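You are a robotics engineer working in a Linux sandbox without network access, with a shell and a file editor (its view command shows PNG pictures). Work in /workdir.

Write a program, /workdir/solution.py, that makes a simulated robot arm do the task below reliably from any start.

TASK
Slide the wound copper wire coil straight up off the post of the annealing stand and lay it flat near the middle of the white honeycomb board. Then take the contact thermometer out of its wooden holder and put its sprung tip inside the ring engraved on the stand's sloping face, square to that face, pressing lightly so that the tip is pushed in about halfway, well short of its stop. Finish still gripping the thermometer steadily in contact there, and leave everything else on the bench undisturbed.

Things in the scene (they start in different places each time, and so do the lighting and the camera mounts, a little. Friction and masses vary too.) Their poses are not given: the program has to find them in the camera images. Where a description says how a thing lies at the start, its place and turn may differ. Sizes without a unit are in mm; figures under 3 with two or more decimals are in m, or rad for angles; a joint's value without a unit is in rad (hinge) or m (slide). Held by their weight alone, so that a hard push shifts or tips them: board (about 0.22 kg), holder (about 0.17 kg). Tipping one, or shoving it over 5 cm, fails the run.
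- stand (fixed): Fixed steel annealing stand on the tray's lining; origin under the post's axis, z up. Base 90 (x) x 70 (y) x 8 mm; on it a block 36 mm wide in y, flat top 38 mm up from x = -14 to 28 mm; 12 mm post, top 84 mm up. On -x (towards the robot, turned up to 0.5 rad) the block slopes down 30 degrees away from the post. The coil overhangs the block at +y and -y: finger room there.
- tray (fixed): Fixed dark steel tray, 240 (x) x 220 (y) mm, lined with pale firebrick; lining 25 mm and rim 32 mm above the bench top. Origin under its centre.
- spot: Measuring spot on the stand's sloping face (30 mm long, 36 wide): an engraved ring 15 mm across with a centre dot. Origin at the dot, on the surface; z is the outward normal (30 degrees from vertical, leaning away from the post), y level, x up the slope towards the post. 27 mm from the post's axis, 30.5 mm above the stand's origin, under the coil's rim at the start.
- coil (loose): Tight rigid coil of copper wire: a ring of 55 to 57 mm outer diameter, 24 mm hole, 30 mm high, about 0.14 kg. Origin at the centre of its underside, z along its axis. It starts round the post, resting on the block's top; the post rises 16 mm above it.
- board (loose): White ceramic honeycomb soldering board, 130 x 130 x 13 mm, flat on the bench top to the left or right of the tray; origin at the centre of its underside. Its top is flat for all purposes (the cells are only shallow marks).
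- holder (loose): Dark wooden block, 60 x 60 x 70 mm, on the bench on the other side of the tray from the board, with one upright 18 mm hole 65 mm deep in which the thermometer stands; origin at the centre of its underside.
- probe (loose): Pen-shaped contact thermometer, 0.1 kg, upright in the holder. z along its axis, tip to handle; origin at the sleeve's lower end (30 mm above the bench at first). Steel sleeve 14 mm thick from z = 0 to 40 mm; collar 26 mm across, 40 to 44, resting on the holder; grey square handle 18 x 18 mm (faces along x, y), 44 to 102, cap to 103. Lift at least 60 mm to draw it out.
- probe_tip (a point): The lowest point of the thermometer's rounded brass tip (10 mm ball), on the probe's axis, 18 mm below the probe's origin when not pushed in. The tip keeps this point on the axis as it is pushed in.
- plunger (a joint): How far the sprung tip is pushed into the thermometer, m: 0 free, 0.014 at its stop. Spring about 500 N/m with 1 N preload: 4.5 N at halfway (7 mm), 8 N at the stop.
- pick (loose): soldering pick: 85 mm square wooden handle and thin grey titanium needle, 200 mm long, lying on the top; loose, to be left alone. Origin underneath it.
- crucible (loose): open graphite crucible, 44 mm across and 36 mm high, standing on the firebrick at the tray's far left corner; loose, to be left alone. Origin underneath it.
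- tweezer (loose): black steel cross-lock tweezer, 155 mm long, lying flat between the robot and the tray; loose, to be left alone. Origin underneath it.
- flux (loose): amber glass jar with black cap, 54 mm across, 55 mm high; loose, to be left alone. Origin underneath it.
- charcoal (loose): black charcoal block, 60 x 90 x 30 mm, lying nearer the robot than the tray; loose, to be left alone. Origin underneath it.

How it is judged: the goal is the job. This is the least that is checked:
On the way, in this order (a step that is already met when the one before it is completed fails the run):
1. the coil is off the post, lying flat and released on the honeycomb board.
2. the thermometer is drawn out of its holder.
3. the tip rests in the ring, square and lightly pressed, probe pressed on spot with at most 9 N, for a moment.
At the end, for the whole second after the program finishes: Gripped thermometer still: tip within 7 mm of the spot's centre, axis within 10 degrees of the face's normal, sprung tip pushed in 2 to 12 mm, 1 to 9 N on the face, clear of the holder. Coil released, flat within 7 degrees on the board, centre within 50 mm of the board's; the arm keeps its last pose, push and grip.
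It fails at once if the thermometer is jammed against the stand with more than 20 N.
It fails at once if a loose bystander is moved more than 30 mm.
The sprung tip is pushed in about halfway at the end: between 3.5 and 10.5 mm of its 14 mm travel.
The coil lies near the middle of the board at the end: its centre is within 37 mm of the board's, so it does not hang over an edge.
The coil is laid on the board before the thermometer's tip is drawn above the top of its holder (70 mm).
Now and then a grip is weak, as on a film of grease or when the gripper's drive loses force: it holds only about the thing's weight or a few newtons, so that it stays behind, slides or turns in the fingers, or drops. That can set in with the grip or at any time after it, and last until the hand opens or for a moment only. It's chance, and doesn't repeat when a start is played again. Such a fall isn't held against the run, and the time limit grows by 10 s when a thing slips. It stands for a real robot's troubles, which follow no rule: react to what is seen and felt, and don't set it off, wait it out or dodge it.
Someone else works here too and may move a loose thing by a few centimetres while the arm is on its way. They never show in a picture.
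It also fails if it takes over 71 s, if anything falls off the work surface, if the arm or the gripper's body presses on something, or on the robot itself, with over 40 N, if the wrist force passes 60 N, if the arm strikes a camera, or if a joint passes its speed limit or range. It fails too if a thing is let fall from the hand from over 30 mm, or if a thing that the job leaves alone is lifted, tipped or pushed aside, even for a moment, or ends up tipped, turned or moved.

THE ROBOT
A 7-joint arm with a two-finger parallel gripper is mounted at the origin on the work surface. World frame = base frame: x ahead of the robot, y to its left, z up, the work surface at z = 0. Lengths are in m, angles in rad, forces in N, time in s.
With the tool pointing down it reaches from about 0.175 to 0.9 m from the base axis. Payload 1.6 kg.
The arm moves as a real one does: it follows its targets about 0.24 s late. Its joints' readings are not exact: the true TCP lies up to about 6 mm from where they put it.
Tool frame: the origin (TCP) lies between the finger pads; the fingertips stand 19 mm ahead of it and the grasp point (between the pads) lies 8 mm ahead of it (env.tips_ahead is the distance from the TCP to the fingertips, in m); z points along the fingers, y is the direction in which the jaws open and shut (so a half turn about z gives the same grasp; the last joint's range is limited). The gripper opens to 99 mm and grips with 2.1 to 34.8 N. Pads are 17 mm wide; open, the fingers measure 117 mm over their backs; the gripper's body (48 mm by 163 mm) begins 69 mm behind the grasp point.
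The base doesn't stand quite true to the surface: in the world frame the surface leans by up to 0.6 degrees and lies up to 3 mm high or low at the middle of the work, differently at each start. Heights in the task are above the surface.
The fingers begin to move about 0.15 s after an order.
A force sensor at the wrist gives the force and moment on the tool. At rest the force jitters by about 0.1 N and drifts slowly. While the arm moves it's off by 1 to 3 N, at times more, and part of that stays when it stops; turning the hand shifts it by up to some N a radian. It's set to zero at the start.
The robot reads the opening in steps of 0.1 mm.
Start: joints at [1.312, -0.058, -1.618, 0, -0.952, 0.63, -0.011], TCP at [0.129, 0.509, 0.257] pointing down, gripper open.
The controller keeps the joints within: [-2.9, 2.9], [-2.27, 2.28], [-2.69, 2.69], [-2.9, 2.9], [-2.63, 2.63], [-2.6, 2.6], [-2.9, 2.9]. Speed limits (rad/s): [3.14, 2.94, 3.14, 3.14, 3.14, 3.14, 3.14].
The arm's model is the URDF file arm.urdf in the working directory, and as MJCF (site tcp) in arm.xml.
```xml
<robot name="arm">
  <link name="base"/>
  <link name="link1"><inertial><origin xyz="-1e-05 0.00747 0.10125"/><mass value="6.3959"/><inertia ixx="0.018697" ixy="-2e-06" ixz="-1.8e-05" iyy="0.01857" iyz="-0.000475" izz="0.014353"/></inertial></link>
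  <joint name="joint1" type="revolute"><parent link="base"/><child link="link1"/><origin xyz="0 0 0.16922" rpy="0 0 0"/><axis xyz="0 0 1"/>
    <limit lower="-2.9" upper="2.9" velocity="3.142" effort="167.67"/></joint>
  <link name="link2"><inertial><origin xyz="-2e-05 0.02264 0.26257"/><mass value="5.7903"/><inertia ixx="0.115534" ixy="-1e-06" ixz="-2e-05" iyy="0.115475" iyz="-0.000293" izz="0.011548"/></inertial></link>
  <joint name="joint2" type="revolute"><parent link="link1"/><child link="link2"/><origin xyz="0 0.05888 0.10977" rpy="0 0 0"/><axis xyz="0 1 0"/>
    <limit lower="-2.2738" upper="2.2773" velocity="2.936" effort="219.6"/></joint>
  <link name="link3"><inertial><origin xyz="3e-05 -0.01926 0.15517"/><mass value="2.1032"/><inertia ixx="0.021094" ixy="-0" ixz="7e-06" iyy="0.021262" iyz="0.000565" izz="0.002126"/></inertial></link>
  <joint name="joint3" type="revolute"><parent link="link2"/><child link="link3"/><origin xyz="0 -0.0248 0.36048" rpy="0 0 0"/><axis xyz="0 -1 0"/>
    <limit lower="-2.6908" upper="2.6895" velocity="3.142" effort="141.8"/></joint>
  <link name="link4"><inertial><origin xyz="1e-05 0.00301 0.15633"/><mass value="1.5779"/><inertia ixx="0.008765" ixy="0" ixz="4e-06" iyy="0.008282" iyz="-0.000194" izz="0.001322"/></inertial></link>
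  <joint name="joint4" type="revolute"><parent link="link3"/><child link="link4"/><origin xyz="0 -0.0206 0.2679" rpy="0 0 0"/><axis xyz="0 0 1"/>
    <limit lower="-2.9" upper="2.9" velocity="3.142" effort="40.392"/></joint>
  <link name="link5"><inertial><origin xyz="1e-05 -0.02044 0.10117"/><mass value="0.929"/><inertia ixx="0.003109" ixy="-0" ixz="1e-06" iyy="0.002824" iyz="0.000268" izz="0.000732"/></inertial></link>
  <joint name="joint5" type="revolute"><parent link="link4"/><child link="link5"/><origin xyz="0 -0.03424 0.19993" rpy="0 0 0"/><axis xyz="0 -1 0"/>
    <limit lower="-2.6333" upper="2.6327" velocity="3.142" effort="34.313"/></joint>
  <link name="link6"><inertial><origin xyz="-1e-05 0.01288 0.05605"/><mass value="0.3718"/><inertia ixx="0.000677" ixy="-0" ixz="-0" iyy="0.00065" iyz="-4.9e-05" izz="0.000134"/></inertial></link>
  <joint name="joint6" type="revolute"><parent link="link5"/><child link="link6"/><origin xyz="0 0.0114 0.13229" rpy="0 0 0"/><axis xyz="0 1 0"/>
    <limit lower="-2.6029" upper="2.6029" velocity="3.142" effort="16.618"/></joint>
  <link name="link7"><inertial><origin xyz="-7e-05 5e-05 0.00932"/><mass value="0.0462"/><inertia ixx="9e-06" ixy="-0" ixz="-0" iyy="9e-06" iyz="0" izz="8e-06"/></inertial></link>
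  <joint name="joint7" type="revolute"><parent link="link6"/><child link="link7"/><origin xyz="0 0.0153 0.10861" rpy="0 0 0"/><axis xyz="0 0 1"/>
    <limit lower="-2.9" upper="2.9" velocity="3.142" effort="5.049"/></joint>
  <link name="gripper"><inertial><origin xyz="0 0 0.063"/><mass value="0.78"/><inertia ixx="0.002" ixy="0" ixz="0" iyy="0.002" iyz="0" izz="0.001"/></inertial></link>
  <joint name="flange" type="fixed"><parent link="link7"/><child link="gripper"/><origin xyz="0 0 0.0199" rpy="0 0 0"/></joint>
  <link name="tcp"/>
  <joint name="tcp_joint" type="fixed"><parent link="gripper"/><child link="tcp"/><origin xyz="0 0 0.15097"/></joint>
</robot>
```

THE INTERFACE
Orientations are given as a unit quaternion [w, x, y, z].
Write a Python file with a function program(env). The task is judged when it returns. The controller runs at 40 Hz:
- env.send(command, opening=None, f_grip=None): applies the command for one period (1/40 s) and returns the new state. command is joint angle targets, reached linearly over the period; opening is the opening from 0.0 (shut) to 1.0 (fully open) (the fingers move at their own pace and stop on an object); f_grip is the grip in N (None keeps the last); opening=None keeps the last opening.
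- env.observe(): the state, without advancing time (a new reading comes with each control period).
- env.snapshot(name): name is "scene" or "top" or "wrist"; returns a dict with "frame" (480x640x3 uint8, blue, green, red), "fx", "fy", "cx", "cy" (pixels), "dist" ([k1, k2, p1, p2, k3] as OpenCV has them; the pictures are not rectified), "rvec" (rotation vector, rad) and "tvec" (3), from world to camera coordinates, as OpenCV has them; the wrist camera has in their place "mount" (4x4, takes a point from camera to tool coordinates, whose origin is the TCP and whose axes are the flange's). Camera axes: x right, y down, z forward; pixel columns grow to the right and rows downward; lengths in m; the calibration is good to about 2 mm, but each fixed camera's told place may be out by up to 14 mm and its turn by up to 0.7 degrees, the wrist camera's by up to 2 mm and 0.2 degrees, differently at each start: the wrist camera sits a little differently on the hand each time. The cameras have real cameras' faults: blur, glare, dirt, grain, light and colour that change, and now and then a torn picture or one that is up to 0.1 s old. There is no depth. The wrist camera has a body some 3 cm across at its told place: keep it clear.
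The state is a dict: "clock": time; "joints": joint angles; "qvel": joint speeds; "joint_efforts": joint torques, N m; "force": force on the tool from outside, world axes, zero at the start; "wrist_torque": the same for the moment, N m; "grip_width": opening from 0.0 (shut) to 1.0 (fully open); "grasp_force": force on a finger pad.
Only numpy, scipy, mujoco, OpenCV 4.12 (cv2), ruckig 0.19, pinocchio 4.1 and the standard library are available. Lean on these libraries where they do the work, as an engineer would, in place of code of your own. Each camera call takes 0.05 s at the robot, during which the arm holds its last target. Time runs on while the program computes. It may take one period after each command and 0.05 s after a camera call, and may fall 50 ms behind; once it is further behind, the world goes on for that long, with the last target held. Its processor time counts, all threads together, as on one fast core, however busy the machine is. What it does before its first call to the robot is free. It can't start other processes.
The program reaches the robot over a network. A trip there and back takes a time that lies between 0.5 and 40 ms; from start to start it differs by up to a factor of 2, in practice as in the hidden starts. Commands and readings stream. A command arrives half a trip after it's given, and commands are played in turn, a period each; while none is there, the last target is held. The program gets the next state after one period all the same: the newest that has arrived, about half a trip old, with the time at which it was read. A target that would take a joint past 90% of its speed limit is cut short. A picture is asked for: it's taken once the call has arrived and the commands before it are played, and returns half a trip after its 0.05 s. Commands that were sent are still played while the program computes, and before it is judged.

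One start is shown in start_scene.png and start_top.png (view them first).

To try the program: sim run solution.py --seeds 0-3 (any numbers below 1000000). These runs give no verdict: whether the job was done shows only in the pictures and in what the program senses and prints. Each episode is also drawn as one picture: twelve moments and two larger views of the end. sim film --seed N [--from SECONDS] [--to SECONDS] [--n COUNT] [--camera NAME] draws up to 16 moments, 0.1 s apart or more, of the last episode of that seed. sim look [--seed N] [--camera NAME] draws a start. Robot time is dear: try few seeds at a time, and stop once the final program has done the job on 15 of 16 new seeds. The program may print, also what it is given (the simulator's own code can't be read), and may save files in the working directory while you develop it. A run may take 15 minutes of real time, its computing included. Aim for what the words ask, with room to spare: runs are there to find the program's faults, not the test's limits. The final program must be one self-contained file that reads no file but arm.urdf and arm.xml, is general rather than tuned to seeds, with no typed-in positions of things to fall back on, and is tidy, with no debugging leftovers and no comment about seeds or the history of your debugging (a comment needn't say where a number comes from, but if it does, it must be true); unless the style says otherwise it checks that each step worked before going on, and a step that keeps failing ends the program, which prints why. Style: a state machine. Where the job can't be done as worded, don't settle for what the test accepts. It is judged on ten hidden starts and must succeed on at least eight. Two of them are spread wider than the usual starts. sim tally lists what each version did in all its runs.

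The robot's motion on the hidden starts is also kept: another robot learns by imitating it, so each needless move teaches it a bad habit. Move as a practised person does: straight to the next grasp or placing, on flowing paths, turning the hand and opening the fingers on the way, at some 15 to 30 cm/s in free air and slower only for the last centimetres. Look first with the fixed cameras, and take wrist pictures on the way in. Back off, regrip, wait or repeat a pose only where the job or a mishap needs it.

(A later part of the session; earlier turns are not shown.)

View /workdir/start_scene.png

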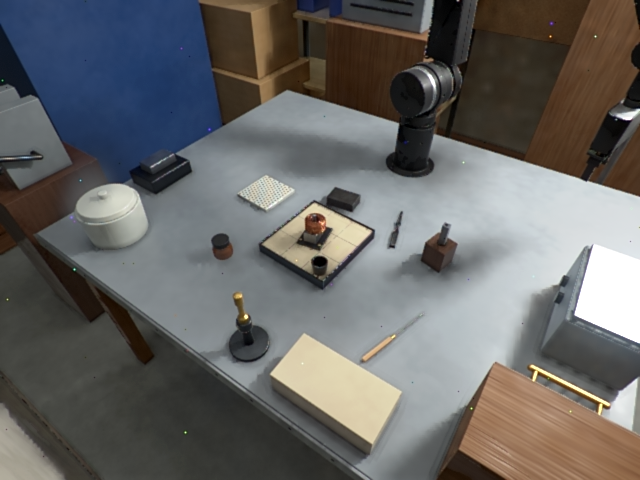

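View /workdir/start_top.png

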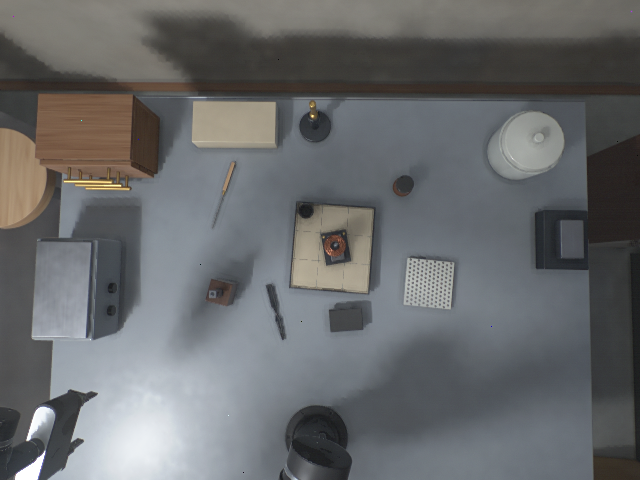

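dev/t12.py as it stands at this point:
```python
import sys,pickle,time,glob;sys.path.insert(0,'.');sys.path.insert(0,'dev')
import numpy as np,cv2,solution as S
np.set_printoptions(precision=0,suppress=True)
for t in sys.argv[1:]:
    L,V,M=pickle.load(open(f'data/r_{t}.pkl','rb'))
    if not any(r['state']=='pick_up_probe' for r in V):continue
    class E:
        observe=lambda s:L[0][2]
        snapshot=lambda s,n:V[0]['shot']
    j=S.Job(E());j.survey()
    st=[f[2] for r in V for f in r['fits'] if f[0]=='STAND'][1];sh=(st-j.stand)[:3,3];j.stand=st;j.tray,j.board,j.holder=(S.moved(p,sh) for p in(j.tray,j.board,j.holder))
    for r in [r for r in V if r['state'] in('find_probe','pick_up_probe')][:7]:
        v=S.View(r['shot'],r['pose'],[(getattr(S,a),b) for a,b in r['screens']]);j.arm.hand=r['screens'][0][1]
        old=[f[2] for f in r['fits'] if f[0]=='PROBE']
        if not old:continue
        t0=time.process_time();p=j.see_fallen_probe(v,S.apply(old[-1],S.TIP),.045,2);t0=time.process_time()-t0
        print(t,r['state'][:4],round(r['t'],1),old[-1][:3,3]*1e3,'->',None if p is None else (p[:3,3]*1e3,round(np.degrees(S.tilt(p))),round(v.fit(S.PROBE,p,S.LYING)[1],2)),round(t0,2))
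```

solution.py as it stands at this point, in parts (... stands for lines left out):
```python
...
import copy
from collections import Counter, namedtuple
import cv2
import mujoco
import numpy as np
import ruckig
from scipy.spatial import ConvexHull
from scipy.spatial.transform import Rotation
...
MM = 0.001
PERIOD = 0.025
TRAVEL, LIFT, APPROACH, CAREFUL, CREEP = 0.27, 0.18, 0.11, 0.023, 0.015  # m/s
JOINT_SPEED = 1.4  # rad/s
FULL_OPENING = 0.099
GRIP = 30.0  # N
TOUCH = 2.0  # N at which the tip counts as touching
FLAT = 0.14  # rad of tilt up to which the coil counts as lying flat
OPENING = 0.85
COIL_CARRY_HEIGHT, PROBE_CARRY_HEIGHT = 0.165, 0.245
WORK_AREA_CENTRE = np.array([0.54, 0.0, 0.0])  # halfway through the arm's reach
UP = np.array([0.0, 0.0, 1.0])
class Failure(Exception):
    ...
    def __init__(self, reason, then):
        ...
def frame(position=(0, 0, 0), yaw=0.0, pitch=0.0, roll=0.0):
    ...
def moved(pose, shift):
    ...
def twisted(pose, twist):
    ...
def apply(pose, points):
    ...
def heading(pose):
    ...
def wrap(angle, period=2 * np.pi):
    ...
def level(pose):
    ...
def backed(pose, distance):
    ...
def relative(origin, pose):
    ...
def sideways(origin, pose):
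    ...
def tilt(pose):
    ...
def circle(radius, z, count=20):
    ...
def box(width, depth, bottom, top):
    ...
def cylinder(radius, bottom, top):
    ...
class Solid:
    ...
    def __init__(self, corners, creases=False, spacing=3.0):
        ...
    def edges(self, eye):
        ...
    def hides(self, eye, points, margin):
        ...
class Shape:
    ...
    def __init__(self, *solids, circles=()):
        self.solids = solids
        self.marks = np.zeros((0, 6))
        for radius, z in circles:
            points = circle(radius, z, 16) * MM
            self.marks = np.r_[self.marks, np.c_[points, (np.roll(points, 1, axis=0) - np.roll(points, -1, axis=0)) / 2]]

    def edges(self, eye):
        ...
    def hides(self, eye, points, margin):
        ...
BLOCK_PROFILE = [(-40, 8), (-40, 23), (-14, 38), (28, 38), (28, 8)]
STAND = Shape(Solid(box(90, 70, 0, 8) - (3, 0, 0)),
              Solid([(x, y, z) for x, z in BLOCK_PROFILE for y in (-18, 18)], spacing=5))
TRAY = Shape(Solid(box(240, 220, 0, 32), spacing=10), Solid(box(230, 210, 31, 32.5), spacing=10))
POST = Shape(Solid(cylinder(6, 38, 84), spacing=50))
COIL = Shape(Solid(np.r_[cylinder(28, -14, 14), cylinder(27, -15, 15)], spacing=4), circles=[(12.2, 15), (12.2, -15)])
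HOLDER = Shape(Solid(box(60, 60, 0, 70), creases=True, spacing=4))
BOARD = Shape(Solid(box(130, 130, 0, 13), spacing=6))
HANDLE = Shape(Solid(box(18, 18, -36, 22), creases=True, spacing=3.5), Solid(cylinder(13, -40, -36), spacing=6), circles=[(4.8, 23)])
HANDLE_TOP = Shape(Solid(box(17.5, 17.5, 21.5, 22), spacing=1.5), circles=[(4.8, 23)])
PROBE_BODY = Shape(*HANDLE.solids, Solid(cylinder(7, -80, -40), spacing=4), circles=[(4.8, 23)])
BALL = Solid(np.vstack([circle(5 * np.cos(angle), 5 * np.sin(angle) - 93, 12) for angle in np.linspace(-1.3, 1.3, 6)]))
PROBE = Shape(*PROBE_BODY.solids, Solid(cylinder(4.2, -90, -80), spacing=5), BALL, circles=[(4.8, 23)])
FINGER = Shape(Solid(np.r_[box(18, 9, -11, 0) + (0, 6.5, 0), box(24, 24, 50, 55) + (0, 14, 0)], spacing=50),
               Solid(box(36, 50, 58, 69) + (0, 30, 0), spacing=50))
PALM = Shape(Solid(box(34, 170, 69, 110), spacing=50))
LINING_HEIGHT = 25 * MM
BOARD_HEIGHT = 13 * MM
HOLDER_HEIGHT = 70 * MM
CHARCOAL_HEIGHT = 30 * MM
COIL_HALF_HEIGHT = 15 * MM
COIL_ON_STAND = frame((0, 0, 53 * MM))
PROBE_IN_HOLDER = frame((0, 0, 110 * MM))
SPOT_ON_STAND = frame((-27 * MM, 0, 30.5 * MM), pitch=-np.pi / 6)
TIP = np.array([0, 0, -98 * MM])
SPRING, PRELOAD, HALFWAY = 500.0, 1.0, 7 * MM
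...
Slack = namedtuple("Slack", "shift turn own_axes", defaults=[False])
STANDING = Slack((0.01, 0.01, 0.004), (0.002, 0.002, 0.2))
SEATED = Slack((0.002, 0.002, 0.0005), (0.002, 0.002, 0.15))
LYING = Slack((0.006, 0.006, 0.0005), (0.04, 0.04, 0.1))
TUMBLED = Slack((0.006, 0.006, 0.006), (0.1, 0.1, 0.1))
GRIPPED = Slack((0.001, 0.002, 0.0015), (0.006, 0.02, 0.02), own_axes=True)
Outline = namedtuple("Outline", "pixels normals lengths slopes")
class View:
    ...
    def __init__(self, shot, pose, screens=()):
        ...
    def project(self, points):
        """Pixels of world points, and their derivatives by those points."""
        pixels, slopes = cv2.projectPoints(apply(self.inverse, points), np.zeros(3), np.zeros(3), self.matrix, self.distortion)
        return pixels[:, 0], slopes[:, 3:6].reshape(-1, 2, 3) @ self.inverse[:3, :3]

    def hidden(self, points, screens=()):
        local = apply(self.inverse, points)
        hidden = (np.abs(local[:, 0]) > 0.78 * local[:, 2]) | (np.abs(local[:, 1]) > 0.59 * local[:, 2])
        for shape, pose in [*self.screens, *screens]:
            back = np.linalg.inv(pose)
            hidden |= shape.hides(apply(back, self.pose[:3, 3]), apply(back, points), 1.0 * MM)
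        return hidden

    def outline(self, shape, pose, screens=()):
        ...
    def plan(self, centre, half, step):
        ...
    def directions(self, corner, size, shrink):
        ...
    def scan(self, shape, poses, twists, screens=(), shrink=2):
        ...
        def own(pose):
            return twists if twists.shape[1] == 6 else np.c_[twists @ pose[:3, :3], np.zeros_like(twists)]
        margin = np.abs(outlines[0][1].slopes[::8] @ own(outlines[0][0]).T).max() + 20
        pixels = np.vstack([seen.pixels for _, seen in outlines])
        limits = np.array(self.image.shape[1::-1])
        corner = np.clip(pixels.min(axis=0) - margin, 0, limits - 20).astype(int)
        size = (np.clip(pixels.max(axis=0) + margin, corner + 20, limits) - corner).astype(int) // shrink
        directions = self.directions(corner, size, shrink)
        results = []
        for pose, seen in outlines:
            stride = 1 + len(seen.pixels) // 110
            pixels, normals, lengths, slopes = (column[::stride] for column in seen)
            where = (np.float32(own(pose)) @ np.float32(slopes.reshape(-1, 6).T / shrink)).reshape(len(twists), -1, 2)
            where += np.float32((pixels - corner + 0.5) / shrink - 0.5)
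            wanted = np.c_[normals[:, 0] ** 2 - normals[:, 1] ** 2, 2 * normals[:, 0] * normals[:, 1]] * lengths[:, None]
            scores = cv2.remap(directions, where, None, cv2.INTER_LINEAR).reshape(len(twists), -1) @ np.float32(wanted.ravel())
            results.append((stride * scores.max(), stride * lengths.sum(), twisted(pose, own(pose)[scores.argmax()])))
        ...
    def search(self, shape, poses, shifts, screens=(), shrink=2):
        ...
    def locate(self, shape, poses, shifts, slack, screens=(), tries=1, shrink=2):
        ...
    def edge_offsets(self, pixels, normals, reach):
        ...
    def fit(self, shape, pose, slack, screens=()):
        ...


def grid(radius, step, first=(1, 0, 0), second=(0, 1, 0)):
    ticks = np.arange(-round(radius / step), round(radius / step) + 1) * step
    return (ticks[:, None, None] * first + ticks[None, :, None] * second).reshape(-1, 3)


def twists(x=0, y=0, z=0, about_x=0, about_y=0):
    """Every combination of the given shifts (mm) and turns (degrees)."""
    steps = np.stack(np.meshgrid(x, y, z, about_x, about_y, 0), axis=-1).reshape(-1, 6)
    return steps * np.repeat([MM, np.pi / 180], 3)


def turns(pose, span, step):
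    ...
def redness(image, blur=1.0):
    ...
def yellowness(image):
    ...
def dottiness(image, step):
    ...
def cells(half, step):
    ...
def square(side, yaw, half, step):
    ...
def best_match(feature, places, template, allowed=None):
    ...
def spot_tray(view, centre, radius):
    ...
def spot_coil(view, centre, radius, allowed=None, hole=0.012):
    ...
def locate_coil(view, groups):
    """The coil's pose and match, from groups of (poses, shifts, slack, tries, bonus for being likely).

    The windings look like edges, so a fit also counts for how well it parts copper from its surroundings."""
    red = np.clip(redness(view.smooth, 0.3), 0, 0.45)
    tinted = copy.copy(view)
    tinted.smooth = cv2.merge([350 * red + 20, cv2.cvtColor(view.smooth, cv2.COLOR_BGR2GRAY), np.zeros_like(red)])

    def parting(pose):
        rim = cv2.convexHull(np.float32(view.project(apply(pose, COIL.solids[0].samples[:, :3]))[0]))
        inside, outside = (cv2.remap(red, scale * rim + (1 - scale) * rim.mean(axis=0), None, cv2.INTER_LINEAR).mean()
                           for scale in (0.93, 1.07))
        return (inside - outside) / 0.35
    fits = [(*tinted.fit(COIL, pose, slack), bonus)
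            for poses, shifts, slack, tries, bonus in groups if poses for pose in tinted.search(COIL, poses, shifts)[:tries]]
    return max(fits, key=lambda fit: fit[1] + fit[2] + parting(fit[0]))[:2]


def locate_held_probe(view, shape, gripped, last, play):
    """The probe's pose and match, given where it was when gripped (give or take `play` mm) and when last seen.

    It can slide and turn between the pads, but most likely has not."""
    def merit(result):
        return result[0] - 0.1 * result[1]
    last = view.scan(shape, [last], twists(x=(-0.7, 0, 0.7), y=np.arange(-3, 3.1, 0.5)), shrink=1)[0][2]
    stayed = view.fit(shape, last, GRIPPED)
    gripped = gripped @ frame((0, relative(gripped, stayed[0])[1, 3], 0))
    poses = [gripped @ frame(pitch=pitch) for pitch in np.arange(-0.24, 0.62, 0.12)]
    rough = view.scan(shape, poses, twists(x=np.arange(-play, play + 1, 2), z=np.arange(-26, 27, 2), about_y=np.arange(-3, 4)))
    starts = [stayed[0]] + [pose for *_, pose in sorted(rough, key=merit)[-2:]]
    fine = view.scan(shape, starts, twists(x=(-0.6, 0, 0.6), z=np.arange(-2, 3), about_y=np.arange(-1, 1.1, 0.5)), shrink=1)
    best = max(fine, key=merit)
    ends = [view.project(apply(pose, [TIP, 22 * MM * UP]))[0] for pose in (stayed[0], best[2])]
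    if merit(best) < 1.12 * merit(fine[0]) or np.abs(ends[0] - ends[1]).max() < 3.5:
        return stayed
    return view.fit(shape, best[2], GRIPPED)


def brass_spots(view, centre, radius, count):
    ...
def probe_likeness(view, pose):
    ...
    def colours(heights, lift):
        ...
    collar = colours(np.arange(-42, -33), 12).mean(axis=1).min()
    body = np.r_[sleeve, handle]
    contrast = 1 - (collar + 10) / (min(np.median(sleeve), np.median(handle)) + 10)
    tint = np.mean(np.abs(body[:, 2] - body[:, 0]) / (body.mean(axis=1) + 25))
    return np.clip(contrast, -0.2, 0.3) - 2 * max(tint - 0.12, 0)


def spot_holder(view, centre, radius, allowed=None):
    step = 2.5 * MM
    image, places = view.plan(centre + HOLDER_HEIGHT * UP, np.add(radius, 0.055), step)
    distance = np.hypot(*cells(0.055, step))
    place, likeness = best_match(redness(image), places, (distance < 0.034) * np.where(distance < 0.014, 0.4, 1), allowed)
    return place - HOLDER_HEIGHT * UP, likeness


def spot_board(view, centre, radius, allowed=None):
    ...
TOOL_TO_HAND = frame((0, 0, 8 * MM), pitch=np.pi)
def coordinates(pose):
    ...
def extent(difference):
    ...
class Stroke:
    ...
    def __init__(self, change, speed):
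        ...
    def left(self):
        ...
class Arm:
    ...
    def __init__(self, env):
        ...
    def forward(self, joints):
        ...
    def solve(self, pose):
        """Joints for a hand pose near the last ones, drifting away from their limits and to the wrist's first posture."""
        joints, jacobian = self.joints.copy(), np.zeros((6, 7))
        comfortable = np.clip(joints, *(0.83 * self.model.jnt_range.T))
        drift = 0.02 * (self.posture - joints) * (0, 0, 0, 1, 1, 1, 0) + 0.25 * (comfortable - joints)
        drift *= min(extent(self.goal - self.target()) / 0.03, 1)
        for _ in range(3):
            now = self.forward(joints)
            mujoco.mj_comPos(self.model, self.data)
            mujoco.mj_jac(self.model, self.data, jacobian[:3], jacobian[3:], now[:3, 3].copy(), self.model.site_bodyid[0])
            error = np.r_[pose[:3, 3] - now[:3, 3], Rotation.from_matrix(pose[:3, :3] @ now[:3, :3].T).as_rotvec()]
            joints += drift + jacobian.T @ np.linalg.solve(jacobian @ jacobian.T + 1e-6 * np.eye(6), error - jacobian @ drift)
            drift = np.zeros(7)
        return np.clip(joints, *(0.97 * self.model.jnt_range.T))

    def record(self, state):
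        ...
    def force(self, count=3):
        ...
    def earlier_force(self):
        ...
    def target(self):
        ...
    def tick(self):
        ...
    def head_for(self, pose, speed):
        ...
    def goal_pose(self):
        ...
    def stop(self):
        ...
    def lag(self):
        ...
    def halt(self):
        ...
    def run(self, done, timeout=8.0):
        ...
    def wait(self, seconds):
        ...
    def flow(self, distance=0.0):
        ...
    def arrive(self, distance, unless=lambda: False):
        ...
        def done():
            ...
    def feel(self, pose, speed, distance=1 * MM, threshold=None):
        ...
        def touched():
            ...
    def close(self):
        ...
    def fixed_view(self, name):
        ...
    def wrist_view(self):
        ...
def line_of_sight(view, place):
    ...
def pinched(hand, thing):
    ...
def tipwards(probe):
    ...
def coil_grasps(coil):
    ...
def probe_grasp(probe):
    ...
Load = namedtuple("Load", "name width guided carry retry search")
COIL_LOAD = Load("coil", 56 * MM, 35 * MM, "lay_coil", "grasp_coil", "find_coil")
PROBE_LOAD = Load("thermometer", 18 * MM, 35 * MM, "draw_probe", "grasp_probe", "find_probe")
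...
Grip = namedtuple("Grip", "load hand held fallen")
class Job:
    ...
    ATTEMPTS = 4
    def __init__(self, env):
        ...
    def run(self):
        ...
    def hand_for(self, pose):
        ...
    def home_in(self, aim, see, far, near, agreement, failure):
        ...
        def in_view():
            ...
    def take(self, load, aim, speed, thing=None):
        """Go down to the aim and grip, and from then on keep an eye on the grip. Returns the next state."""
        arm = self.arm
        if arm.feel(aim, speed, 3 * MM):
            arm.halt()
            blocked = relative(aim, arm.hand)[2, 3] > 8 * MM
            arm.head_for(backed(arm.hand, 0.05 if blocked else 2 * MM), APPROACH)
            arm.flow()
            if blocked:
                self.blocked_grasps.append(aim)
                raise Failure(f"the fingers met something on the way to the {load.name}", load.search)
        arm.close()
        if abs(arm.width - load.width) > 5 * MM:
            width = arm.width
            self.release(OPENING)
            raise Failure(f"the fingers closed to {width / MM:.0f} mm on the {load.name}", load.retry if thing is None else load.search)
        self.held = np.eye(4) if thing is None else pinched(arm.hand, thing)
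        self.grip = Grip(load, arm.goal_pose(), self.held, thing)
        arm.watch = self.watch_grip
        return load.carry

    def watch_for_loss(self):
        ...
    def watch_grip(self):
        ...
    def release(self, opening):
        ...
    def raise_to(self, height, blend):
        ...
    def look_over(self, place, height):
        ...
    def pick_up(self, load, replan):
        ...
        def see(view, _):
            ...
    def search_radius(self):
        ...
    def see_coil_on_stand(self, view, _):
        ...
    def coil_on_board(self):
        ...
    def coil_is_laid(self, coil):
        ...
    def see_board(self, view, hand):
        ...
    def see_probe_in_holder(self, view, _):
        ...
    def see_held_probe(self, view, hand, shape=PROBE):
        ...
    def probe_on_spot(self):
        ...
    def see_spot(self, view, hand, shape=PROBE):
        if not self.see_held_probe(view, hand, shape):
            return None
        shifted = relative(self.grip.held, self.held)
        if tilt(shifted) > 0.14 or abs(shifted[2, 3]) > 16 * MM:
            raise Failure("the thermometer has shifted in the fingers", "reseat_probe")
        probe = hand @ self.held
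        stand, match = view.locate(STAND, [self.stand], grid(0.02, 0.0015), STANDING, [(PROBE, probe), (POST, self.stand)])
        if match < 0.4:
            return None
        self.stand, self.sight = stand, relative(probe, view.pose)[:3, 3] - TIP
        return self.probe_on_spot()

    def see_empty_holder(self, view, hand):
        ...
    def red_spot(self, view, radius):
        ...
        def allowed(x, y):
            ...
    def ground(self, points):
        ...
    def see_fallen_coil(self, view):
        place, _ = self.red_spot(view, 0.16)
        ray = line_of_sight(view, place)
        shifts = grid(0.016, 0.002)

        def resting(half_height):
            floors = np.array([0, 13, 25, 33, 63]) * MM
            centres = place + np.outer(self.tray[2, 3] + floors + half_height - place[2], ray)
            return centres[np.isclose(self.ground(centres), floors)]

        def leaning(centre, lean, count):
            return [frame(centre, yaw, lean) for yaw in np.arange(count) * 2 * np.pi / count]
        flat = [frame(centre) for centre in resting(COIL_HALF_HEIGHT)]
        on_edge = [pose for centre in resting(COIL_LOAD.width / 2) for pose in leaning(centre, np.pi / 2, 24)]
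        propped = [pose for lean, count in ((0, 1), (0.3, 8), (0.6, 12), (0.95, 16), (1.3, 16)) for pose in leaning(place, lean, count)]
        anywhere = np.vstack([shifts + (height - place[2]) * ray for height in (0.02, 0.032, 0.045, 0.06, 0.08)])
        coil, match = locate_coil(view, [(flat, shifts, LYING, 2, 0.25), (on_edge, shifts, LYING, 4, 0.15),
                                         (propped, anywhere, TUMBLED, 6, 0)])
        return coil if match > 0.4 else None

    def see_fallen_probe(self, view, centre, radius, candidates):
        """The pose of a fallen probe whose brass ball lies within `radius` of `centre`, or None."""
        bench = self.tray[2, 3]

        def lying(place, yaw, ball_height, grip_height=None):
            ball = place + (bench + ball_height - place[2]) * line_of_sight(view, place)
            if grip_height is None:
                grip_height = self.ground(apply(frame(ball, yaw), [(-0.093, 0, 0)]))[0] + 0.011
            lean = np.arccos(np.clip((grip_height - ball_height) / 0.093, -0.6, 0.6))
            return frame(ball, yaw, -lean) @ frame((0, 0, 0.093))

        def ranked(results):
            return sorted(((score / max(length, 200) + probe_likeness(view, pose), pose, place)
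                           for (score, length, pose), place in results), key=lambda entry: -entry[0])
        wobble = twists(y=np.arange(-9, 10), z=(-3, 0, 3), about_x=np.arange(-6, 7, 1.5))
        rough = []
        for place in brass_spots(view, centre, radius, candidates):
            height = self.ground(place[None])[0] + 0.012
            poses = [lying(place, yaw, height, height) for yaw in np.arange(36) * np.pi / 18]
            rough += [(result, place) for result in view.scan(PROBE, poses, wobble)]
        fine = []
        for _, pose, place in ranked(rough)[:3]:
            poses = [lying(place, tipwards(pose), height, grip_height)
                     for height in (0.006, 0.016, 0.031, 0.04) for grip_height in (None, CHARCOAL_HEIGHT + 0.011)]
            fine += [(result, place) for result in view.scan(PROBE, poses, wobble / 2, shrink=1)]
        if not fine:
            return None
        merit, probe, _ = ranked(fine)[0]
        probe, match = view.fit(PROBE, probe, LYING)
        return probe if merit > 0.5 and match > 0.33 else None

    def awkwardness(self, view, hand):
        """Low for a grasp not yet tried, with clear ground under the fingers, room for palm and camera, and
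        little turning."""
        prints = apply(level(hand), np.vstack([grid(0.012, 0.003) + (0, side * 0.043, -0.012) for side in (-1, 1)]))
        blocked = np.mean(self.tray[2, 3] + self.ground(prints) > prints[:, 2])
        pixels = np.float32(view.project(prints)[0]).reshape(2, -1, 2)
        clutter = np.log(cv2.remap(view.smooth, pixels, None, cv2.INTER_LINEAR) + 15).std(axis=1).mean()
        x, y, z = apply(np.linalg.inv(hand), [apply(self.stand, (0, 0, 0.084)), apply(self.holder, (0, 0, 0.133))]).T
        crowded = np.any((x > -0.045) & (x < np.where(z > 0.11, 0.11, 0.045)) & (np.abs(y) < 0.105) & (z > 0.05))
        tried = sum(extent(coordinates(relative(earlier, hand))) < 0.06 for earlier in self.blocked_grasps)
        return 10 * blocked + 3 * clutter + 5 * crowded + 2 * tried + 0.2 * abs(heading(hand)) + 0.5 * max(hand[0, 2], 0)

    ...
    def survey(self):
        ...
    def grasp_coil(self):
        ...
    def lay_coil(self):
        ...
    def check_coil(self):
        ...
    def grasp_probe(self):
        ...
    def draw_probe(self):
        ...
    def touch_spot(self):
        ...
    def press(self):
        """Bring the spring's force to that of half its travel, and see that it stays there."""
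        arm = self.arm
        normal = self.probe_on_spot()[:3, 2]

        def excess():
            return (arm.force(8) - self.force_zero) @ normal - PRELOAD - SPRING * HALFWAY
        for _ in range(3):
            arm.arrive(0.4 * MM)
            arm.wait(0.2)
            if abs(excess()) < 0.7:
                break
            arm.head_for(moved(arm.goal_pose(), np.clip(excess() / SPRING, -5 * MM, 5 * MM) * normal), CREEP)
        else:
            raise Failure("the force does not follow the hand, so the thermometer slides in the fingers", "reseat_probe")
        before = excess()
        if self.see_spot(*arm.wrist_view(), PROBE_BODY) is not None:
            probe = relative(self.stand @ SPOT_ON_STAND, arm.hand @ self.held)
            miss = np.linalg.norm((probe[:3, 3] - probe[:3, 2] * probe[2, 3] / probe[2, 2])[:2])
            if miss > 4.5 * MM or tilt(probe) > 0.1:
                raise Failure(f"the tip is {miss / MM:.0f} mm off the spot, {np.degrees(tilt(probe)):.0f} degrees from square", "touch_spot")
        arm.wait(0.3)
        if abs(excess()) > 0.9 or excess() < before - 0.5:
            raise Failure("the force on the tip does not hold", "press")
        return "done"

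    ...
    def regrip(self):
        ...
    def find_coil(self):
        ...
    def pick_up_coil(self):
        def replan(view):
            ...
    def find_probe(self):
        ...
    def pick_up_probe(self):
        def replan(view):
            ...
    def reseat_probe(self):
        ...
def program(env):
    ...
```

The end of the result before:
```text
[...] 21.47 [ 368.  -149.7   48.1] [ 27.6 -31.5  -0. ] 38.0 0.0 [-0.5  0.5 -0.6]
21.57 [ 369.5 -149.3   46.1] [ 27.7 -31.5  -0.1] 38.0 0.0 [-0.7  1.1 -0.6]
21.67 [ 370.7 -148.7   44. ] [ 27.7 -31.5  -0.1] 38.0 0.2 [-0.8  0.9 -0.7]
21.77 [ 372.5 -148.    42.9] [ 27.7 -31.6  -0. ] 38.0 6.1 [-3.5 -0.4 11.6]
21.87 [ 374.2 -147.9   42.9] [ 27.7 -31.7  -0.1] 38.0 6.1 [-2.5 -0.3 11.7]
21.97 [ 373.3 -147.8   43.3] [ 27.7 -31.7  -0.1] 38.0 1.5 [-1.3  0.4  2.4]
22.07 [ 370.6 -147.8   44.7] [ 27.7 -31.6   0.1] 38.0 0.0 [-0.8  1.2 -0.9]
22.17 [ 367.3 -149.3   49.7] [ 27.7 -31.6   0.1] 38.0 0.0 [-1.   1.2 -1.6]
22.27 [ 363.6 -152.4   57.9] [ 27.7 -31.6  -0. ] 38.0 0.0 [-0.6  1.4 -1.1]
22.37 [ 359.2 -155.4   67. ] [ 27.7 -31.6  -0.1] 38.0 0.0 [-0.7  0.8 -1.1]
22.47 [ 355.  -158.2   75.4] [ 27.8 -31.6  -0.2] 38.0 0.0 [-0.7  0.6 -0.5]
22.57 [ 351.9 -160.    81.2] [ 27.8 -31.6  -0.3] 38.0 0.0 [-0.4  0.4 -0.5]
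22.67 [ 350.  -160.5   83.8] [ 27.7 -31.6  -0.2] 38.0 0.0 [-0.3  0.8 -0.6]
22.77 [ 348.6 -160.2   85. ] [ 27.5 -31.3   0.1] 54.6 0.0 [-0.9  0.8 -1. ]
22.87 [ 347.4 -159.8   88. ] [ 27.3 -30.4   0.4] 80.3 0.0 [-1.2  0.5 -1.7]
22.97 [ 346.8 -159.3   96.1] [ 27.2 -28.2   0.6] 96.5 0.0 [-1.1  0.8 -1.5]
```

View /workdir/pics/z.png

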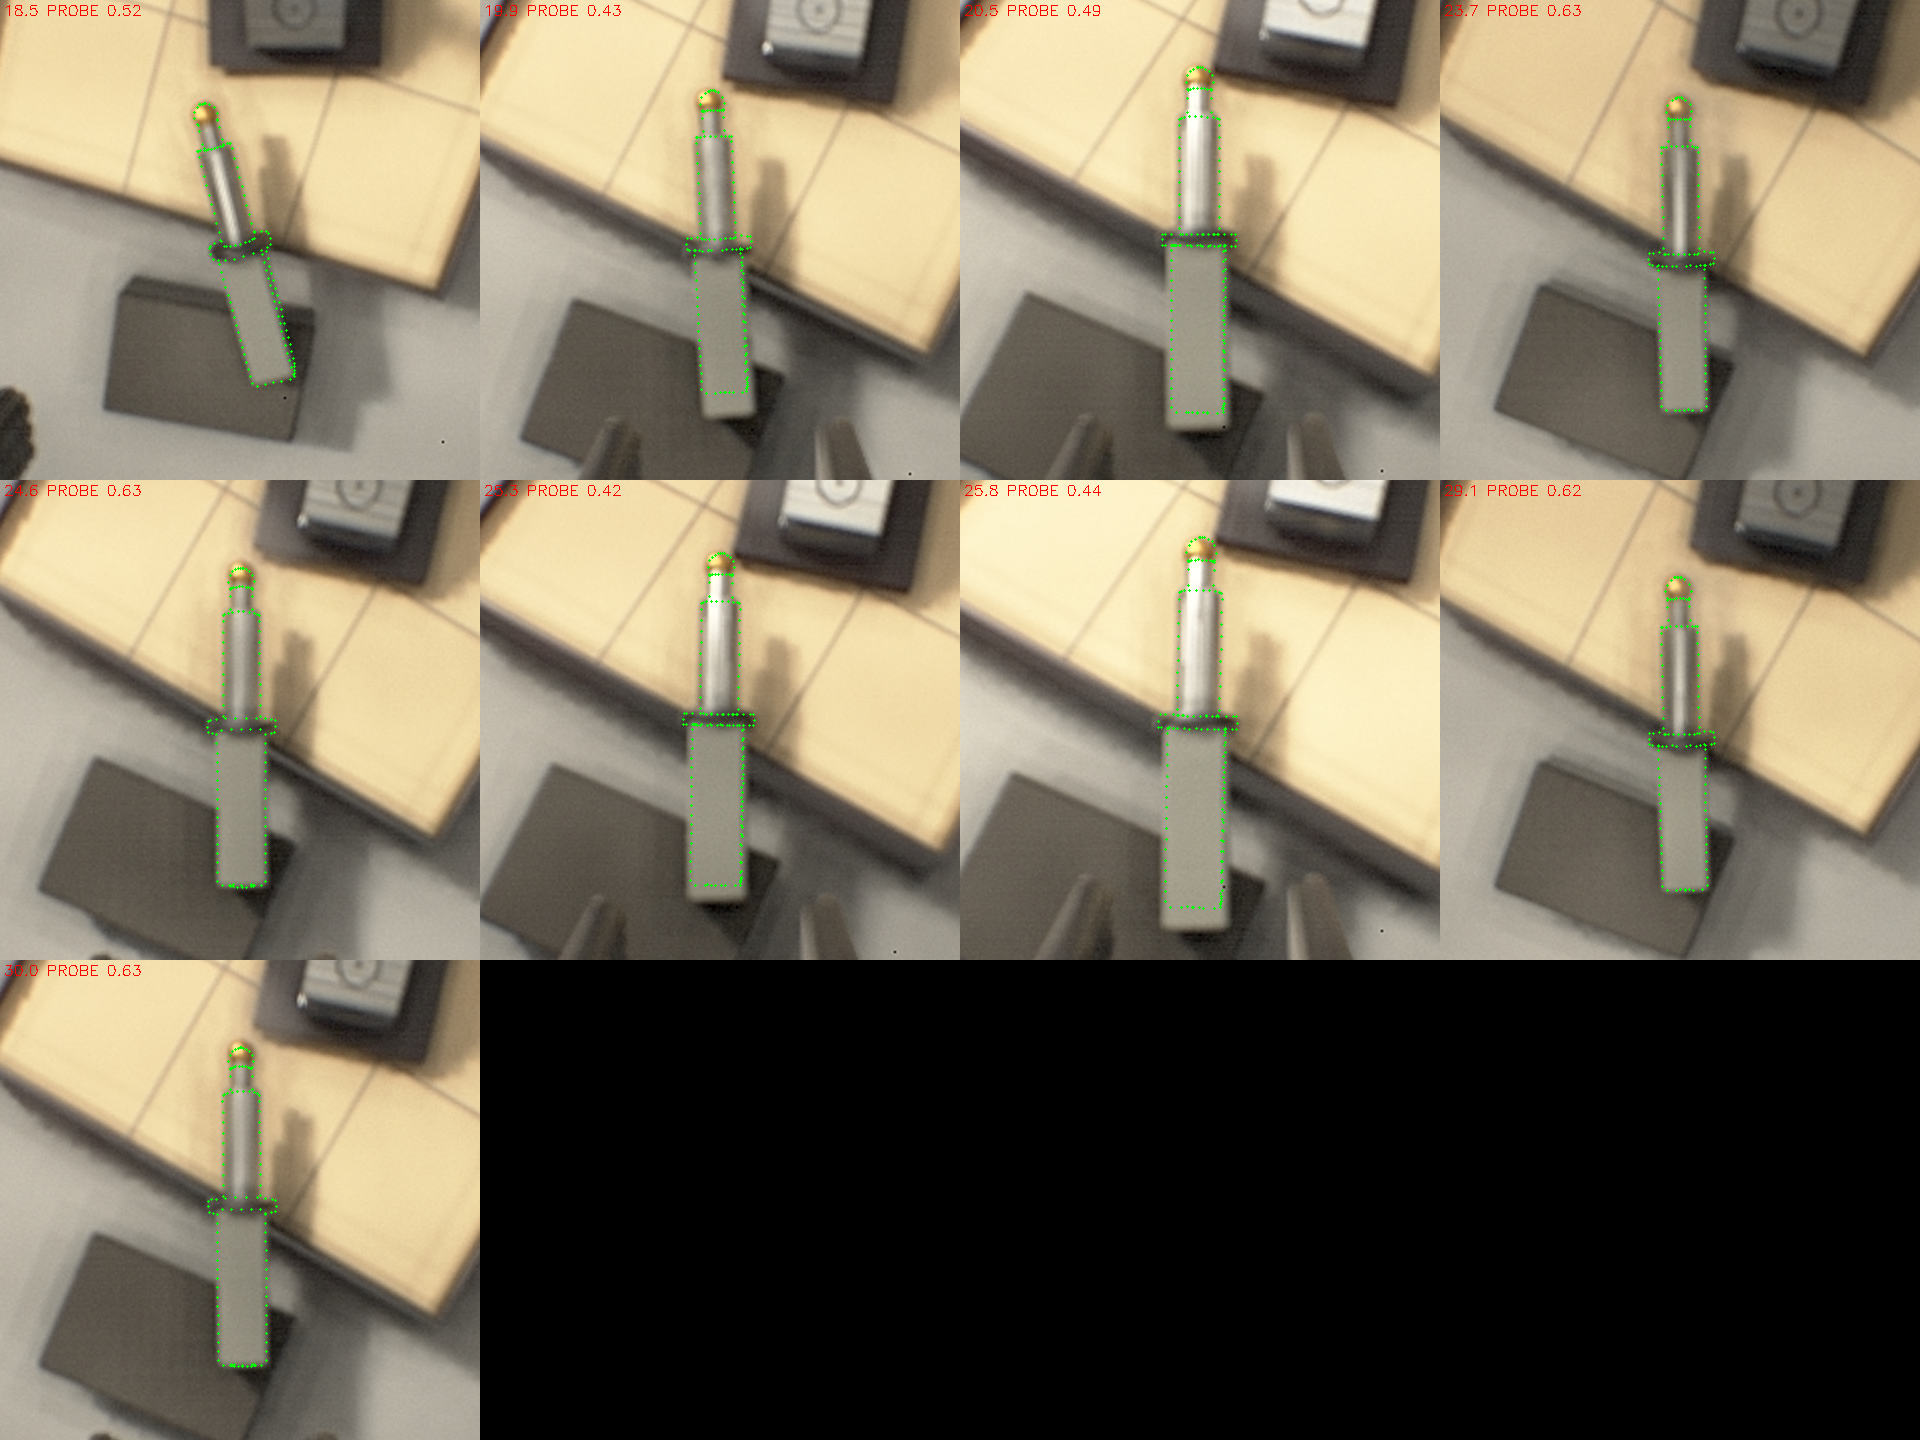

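```bash
cd /workdir && python - <<'E'
s=open('solution.py').read()
a='''        if not fine:
            return None
        merit, probe, _ = ranked(fine)[0]
        probe, match = view.fit(PROBE, probe, LYING)
        return probe if merit > 0.5 and match > 0.33 else None
'''
b='''        fits = [view.fit(PROBE, pose, LYING) for merit, pose, _ in ranked(fine)[:8] if merit > 0.5]
        probe, match = max(fits, key=lambda fit: fit[1], default=(None, 0))
        return probe if match > 0.33 else None
'''
assert a in s
s=s.replace(a,b)
open('solution.py','w').write(s)
E
sed -i 's/\[:7\]/[:9]/' dev/t12.py
python dev/t12.py $(ls -t data/r_*.pkl | head -14 | sed 's/.*r_//;s/.pkl//')
```

```text
dacf find 18.5 [ 367. -155.   41.] -> (array([ 367., -155.,   41.]), 90, np.float64(0.52)) 0.23
dacf pick 19.9 [ 372. -147.   11.] -> (array([ 366., -153.,   41.]), 90, np.float64(0.59)) 0.24
dacf pick 20.5 [ 374. -147.   11.] -> (array([ 369., -150.,   41.]), 89, np.float64(0.53)) 0.34
dacf find 23.7 [ 368. -155.   41.] -> (array([ 368., -155.,   41.]), 89, np.float64(0.62)) 0.25
dacf pick 24.6 [ 367. -154.   41.] -> (array([ 367., -154.,   41.]), 90, np.float64(0.61)) 0.25
dacf pick 25.3 [ 373. -147.   11.] -> (array([ 367., -152.,   41.]), 90, np.float64(0.58)) 0.3
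dacf pick 25.8 [ 374. -146.   11.] -> (array([ 376., -145.,   11.]), 102, np.float64(0.45)) 0.33
dacf find 29.1 [ 368. -155.   41.] -> (array([ 368., -155.,   41.]), 90, np.float64(0.62)) 0.21
dacf pick 30.0 [ 367. -154.   41.] -> (array([ 367., -154.,   41.]), 90, np.float64(0.65)) 0.27
0e99 find 18.9 [ 344. -232.    8.] -> (array([ 344., -232.,    8.]), 93, np.float64(0.53)) 0.33
0e99 pick 20.5 [ 342. -227.    8.] -> (array([ 342., -227.,    8.]), 87, np.float64(0.62)) 0.13
0e99 pick 21.0 [ 342. -225.    8.] -> (array([ 343., -225.,    8.]), 87, np.float64(0.59)) 0.12
dd45 find 19.3 [378.   4.  11.] -> (array([388.,   5.,  11.]), 108, np.float64(0.45)) 0.32
dd45 pick 21.0 [377.   5.  11.] -> (array([376.,   6.,  11.]), 93, np.float64(0.5)) 0.13
dd45 pick 21.5 [377.   6.  11.] -> (array([375.,   6.,  11.]), 93, np.float64(0.58)) 0.21
f26f find 18.9 [392. -77.  11.] -> (array([392., -77.,  11.]), 93, np.float64(0.54)) 0.23
f26f pick 20.5 [388. -76.  11.] -> (array([388., -76.,  11.]), 87, np.float64(0.51)) 0.13
f26f pick 21.1 [388. -75.  11.] -> (array([388., -75.,  11.]), 93, np.float64(0.54)) 0.19
f26f find 24.3 [392. -76.  11.] -> (array([390., -78.,  11.]), 93, np.float64(0.42)) 0.22
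f26f pick 25.2 [389. -76.  11.] -> (array([389., -76.,  11.]), 93, np.float64(0.48)) 0.26
f26f pick 25.8 [388. -75.  11.] -> (array([388., -74.,  11.]), 93, np.float64(0.45)) 0.18
f26f find 29.0 [392. -76.  11.] -> (array([390., -78.,  11.]), 93, np.float64(0.47)) 0.24
f26f pick 29.9 [390. -75.  12.] -> (array([389., -76.,  11.]), 93, np.float64(0.53)) 0.23
f26f pick 30.6 [387. -75.  11.] -> (array([387., -75.,  11.]), 93, np.float64(0.5)) 0.2
937e find 20.0 [ 403. -219.   10.] -> (array([ 406., -215.,    9.]), 102, np.float64(0.47)) 0.37
937e pick 21.8 [ 399. -216.   10.] -> (array([ 394., -226.,   40.]), 84, np.float64(0.46)) 0.29
937e pick 22.3 [ 399. -215.   10.] -> (array([ 399., -215.,   10.]), 93, np.float64(0.47)) 0.3
14ec find 17.2 [286. 139.  13.] -> (array([274., 141.,  13.]), 87, np.float64(0.45)) 0.43
14ec pick 19.6 [272. 145.  13.] -> (array([277., 147.,  42.]), 84, np.float64(0.53)) 0.22
14ec pick 20.2 [274. 145.  13.] -> (array([275., 156.,  43.]), 90, np.float64(0.43)) 0.3
```

```bash
cd /workdir && python - <<'E'
s=open('solution.py').read()
def rep(a,b):
    global s
    assert s.count(a)==1,(a,s.count(a))
    s=s.replace(a,b)
rep('''        fits = [view.fit(PROBE, pose, LYING) for merit, pose, _ in ranked(fine)[:8] if merit > 0.5]
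        probe, match = max(fits, key=lambda fit: fit[1], default=(None, 0))
        return probe if match > 0.33 else None
''','''        if not fine:
            return None
        merit, probe, _ = ranked(fine)[0]
        probe, match = view.fit(PROBE, probe, LYING)
        return probe if merit > 0.5 and match > 0.33 else None
''')
rep('''        fine = []
        for _, pose, place in ranked(rough)[:3]:
            poses = [lying(place, tipwards(pose), height, grip_height)
                     for height in (0.006, 0.016, 0.031, 0.04) for grip_height in (None, CHARCOAL_HEIGHT + 0.011)]
''','''        # If the fingers could not get down to the handle, it may lie on the charcoal block.
        handle_height = CHARCOAL_HEIGHT + 0.011 if self.failures["pick_up_probe"] % 2 else None
        fine = []
        for _, pose, place in ranked(rough)[:3]:
            poses = [lying(place, tipwards(pose), height, handle_height) for height in (0.006, 0.016, 0.031, 0.04)]
''')
# line lengths and names
rep('''            self.marks = np.r_[self.marks, np.c_[points, (np.roll(points, 1, axis=0) - np.roll(points, -1, axis=0)) / 2]]
''','''            along = (np.roll(points, 1, axis=0) - np.roll(points, -1, axis=0)) / 2
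            self.marks = np.r_[self.marks, np.c_[points, along]]
''')
rep('''spacing=3.5), Solid(cylinder(13, -40, -36), spacing=6), circles=[(4.8, 23)])''','''spacing=3.5), Solid(cylinder(13, -40, -36), spacing=6),
               circles=[(4.8, 23)])''')
rep('''        pixels, slopes = cv2.projectPoints(apply(self.inverse, points), np.zeros(3), np.zeros(3), self.matrix, self.distortion)
''','''        local = apply(self.inverse, points)
        pixels, slopes = cv2.projectPoints(local, np.zeros(3), np.zeros(3), self.matrix, self.distortion)
''')
rep('''            wanted = np.c_[normals[:, 0] ** 2 - normals[:, 1] ** 2, 2 * normals[:, 0] * normals[:, 1]] * lengths[:, None]
            scores = cv2.remap(directions, where, None, cv2.INTER_LINEAR).reshape(len(twists), -1) @ np.float32(wanted.ravel())
''','''            nx, ny = normals.T
            wanted = np.float32(np.c_[nx ** 2 - ny ** 2, 2 * nx * ny] * lengths[:, None])
            scores = cv2.remap(directions, where, None, cv2.INTER_LINEAR).reshape(len(twists), -1) @ wanted.ravel()
''')
rep("groups if poses for pose in tinted","groups if poses\n            for pose in tinted")
rep('''    rough = view.scan(shape, poses, twists(x=np.arange(-play, play + 1, 2), z=np.arange(-26, 27, 2), about_y=np.arange(-3, 4)))
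''','''    slides = twists(x=np.arange(-play, play + 1, 2), z=np.arange(-26, 27, 2), about_y=np.arange(-3, 4))
    rough = view.scan(shape, poses, slides)
''')
rep('''    fine = view.scan(shape, starts, twists(x=(-0.6, 0, 0.6), z=np.arange(-2, 3), about_y=np.arange(-1, 1.1, 0.5)), shrink=1)
''','''    nudges = twists(x=(-0.6, 0, 0.6), z=np.arange(-2, 3), about_y=np.arange(-1, 1.1, 0.5))
    fine = view.scan(shape, starts, nudges, shrink=1)
''')
rep('''    place, likeness = best_match(redness(image), places, (distance < 0.034) * np.where(distance < 0.014, 0.4, 1), allowed)
''','''    template = (distance < 0.034) * np.where(distance < 0.014, 0.4, 1)
    place, likeness = best_match(redness(image), places, template)
''')
rep("def spot_holder(view, centre, radius, allowed=None):","def spot_holder(view, centre, radius):")
rep("drifting away from their limits and to the wrist's first posture.","drifting off their limits and to the wrist's first posture.")
rep('''            mujoco.mj_jac(self.model, self.data, jacobian[:3], jacobian[3:], now[:3, 3].copy(), self.model.site_bodyid[0])
''','''            mujoco.mj_jac(self.model, self.data, jacobian[:3], jacobian[3:], now[:3, 3].copy(),
                          self.model.site_bodyid[0])
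''')
rep('''            joints += drift + jacobian.T @ np.linalg.solve(jacobian @ jacobian.T + 1e-6 * np.eye(6), error - jacobian @ drift)
''','''            damped = jacobian @ jacobian.T + 1e-6 * np.eye(6)
            joints += drift + jacobian.T @ np.linalg.solve(damped, error - jacobian @ drift)
''')
rep('''on the {load.name}", load.retry if''','''on the {load.name}",
                          load.retry if''')
rep('''        stand, match = view.locate(STAND, [self.stand], grid(0.02, 0.0015), STANDING, [(PROBE, probe), (POST, self.stand)])
''','''        screens = [(PROBE, probe), (POST, self.stand)]
        stand, match = view.locate(STAND, [self.stand], grid(0.02, 0.0015), STANDING, screens)
''')
rep("(1.3, 16)) for pose in leaning","(1.3, 16))\n                   for pose in leaning")
rep('''        return 10 * blocked + 3 * clutter + 5 * crowded + 2 * tried + 0.2 * abs(heading(hand)) + 0.5 * max(hand[0, 2], 0)
''','''        turning = 0.2 * abs(heading(hand)) + 0.5 * max(hand[0, 2], 0)
        return 10 * blocked + 3 * clutter + 5 * crowded + 2 * tried + turning
''')
rep("the force does not follow the hand, so the thermometer slides in the fingers","the force does not follow the hand: the thermometer slides in the fingers")
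rep('''                raise Failure(f"the tip is {miss / MM:.0f} mm off the spot, {np.degrees(tilt(probe)):.0f} degrees from square", "touch_spot")
''','''                raise Failure(f"the tip is {miss / MM:.0f} mm off the spot and "
                              f"{np.degrees(tilt(probe)):.0f} degrees from square", "touch_spot")
''')
rep("def twists(x=0","def twist_grid(x=0")
s=s.replace(" twists(x="," twist_grid(x=").replace(" twists(y="," twist_grid(y=")
open('solution.py','w').write(s)
E
grep -n "twists(\|spot_holder(" solution.py; awk 'length>120{print FNR": "length}' solution.py; sim run dev/dp.py --seeds 36 | grep -v drawn
```

```text
487:def spot_holder(view, centre, radius):
925:        place, _ = spot_holder(view, self.holder[:3, 3], self.search_radius())
1070:        holder, likeness["holder"] = spot_holder(view, row + (0, 0.32 * np.sign(tray[1] - board[1]), 0), (0.2, 0.19))
seed 36: ran (50.98 s, 1.47 s of it while the program computed)
  peaks (forces smoothed over 0.04 s; joint_speed as a share of its limit): {'wrist_N': 47.95, 'joint_speed': 0.45}
  printed:
    slip at 1.4
    17.5 s, touch_spot: the thermometer slipped out of the fingers
    22.9 s, pick_up_probe: the fingers met something on the way to the thermometer
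    43.1 s, draw_probe: the grip on the thermometer is weak
    49.6 s: done.
    tag dacf survey@0.0 grasp_coil@0.1 lay_coil@5.4 check_coil@9.5 grasp_probe@9.6 draw_probe@14.7 touch_spot@15.4 find_probe@17.5 pick_up_probe@18.6 find_probe@22.9 pick_up_probe@24.3 draw_probe@28.7 reseat_probe@29.8 grasp_probe@39.6 draw_probe@43.0 regrip@43.1 draw_probe@43.7 touch_spot@44.5 press@48.0
1 run
```

```bash
cd /workdir && python - <<'E'
import pickle,numpy as np,sys
sys.path.insert(0,'.')
import solution as S
L,V,M=pickle.load(open('data/r_dacf.pkl','rb'))
class E:
    def observe(s):return L[0][2]
a=S.Arm(E())
np.set_printoptions(precision=1,suppress=True,linewidth=200)
F=np.array([np.linalg.norm(l[2]['force']) for l in L]);i=F.argmax()
for q,o,st in L[i-24:i+24:2]:
    c=S.coordinates(a.forward(st['joints']));g=S.coordinates(a.forward(q))
    print(round(st['clock'],2),c[:3]*1000,g[:3]*1000,np.degrees(c[3:]),o,round(st['grip_width']*99,1),round(st['grasp_force'],1),st['force'])
print([(round(l[2]['clock'],1),round(f)) for l,f in zip(L[::3],F[::3]) if f>12])
E
```

```text
21.66 [ 378.1 -150.    47.3] [ 381.6 -149.5   41.5] [  5.  -31.5  -0. ] 0.38383838383838387 38.0 0.0 [-1.4  1.  -1.1]
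21.71 [ 378.9 -150.1   46.3] [ 382.2 -149.5   40.5] [  5.  -31.5  -0. ] 0.38383838383838387 38.0 0.0 [-1.3  1.  -0.7]
21.76 [ 379.7 -150.1   45.3] [ 382.8 -149.4   39.5] [  5.  -31.5  -0. ] 0.38383838383838387 38.0 0.0 [-1.4  0.9 -0.5]
21.81 [ 380.3 -150.    44.2] [ 383.4 -149.4   38.6] [  5.  -31.5  -0. ] 0.38383838383838387 38.0 0.0 [-1.   0.8 -0.8]
21.86 [ 381.  -149.9   43.2] [ 384.  -149.3   37.6] [  5.  -31.5  -0. ] 0.38383838383838387 38.0 0.0 [-1.2  0.9 -0.7]
21.91 [ 381.6 -149.9   42.1] [ 384.6 -149.3   36.6] [  5.  -31.5  -0. ] 0.38383838383838387 38.0 0.0 [-1.2  0.6 -0.8]
21.96 [ 382.2 -149.8   41. ] [ 385.2 -149.2   35.6] [  5.  -31.5  -0. ] 0.38383838383838387 38.0 0.0 [-0.8  0.9 -0.7]
22.01 [ 382.7 -149.6   40. ] [ 385.8 -149.2   34.6] [  5.  -31.5  -0. ] 0.38383838383838387 38.0 0.0 [-1.2  1.1 -0.8]
22.06 [ 383.3 -149.6   38.9] [ 386.4 -149.1   33.7] [  5.  -31.5  -0. ] 0.38383838383838387 38.0 0.0 [-1.   1.1 -0.6]
22.11 [ 383.9 -149.5   37.9] [ 387.  -149.1   32.7] [  5.  -31.5  -0. ] 0.38383838383838387 38.0 1.3 [-2.6  0.7  1.4]
22.16 [ 384.5 -149.5   37.2] [ 384.3 -149.5   37.6] [  5.  -31.5  -0. ] 0.38383838383838387 38.0 11.6 [-15.6   1.7  17.4]
22.21 [ 384.8 -149.5   36.8] [ 384.1 -149.6   37.9] [  5.1 -31.5  -0. ] 0.38383838383838387 38.0 21.3 [-29.3   2.4  32.2]
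22.26 [ 385.  -149.5   36.7] [ 383.4 -149.6   39. ] [  5.1 -31.4   0. ] 0.38383838383838387 38.0 25.8 [-37.1   1.4  38. ]
22.31 [ 384.9 -149.6   37. ] [ 382.  -149.7   41.3] [  5.1 -31.4   0. ] 0.38383838383838387 38.0 20.6 [-31.1   1.3  29.2]
22.36 [ 384.6 -149.5   37.2] [ 379.7 -149.9   45. ] [  5.1 -31.4  -0. ] 0.38383838383838387 38.0 13.3 [-20.5   1.2  18.5]
22.41 [ 384.2 -149.5   37.6] [ 377.  -150.2   49.4] [  5.1 -31.4  -0. ] 0.38383838383838387 38.0 5.6 [-9.5  0.7  6.8]
22.46 [ 383.7 -149.4   38.4] [ 374.2 -150.4   54.1] [  5.  -31.5  -0. ] 0.38383838383838387 38.0 0.1 [-1.1  0.4 -1.1]
22.51 [ 382.6 -148.5   39.9] [ 371.3 -150.7   58.8] [  5.  -31.5   0.1] 0.38383838383838387 38.0 0.0 [-0.7  0.9 -0.9]
22.56 [ 380.7 -148.1   42.2] [ 368.4 -150.9   63.5] [  4.9 -31.5   0.2] 0.38383838383838387 38.0 0.0 [-0.7  0.5 -0.7]
22.61 [ 378.6 -148.4   45.6] [ 365.6 -151.2   68.2] [  5.  -31.5   0.2] 0.38383838383838387 38.0 0.0 [-1.1  1.4 -1. ]
22.66 [ 376.6 -149.2   49.8] [ 362.9 -151.4   72.6] [  5.  -31.5   0.1] 0.38383838383838387 38.0 0.0 [-0.9  1.6 -1.2]
22.71 [ 374.5 -150.1   54.5] [ 360.6 -151.6   76.3] [  5.  -31.6  -0. ] 0.38383838383838387 38.0 0.0 [-1.3  0.9 -1.2]
22.76 [ 372.1 -150.7   59.2] [ 359.1 -151.7   78.8] [  5.  -31.6  -0.1] 0.38383838383838387 38.0 0.0 [-2.1  1.2 -1.2]
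22.81 [ 369.7 -151.2   63.8] [ 358.4 -151.8   79.9] [  5.1 -31.7  -0.1] 0.38383838383838387 38.0 0.0 [-2.   0.6 -0.7]
[(9.3, 13), (22.2, 44), (22.3, 50), (22.4, 28), (36.1, 14)]
```

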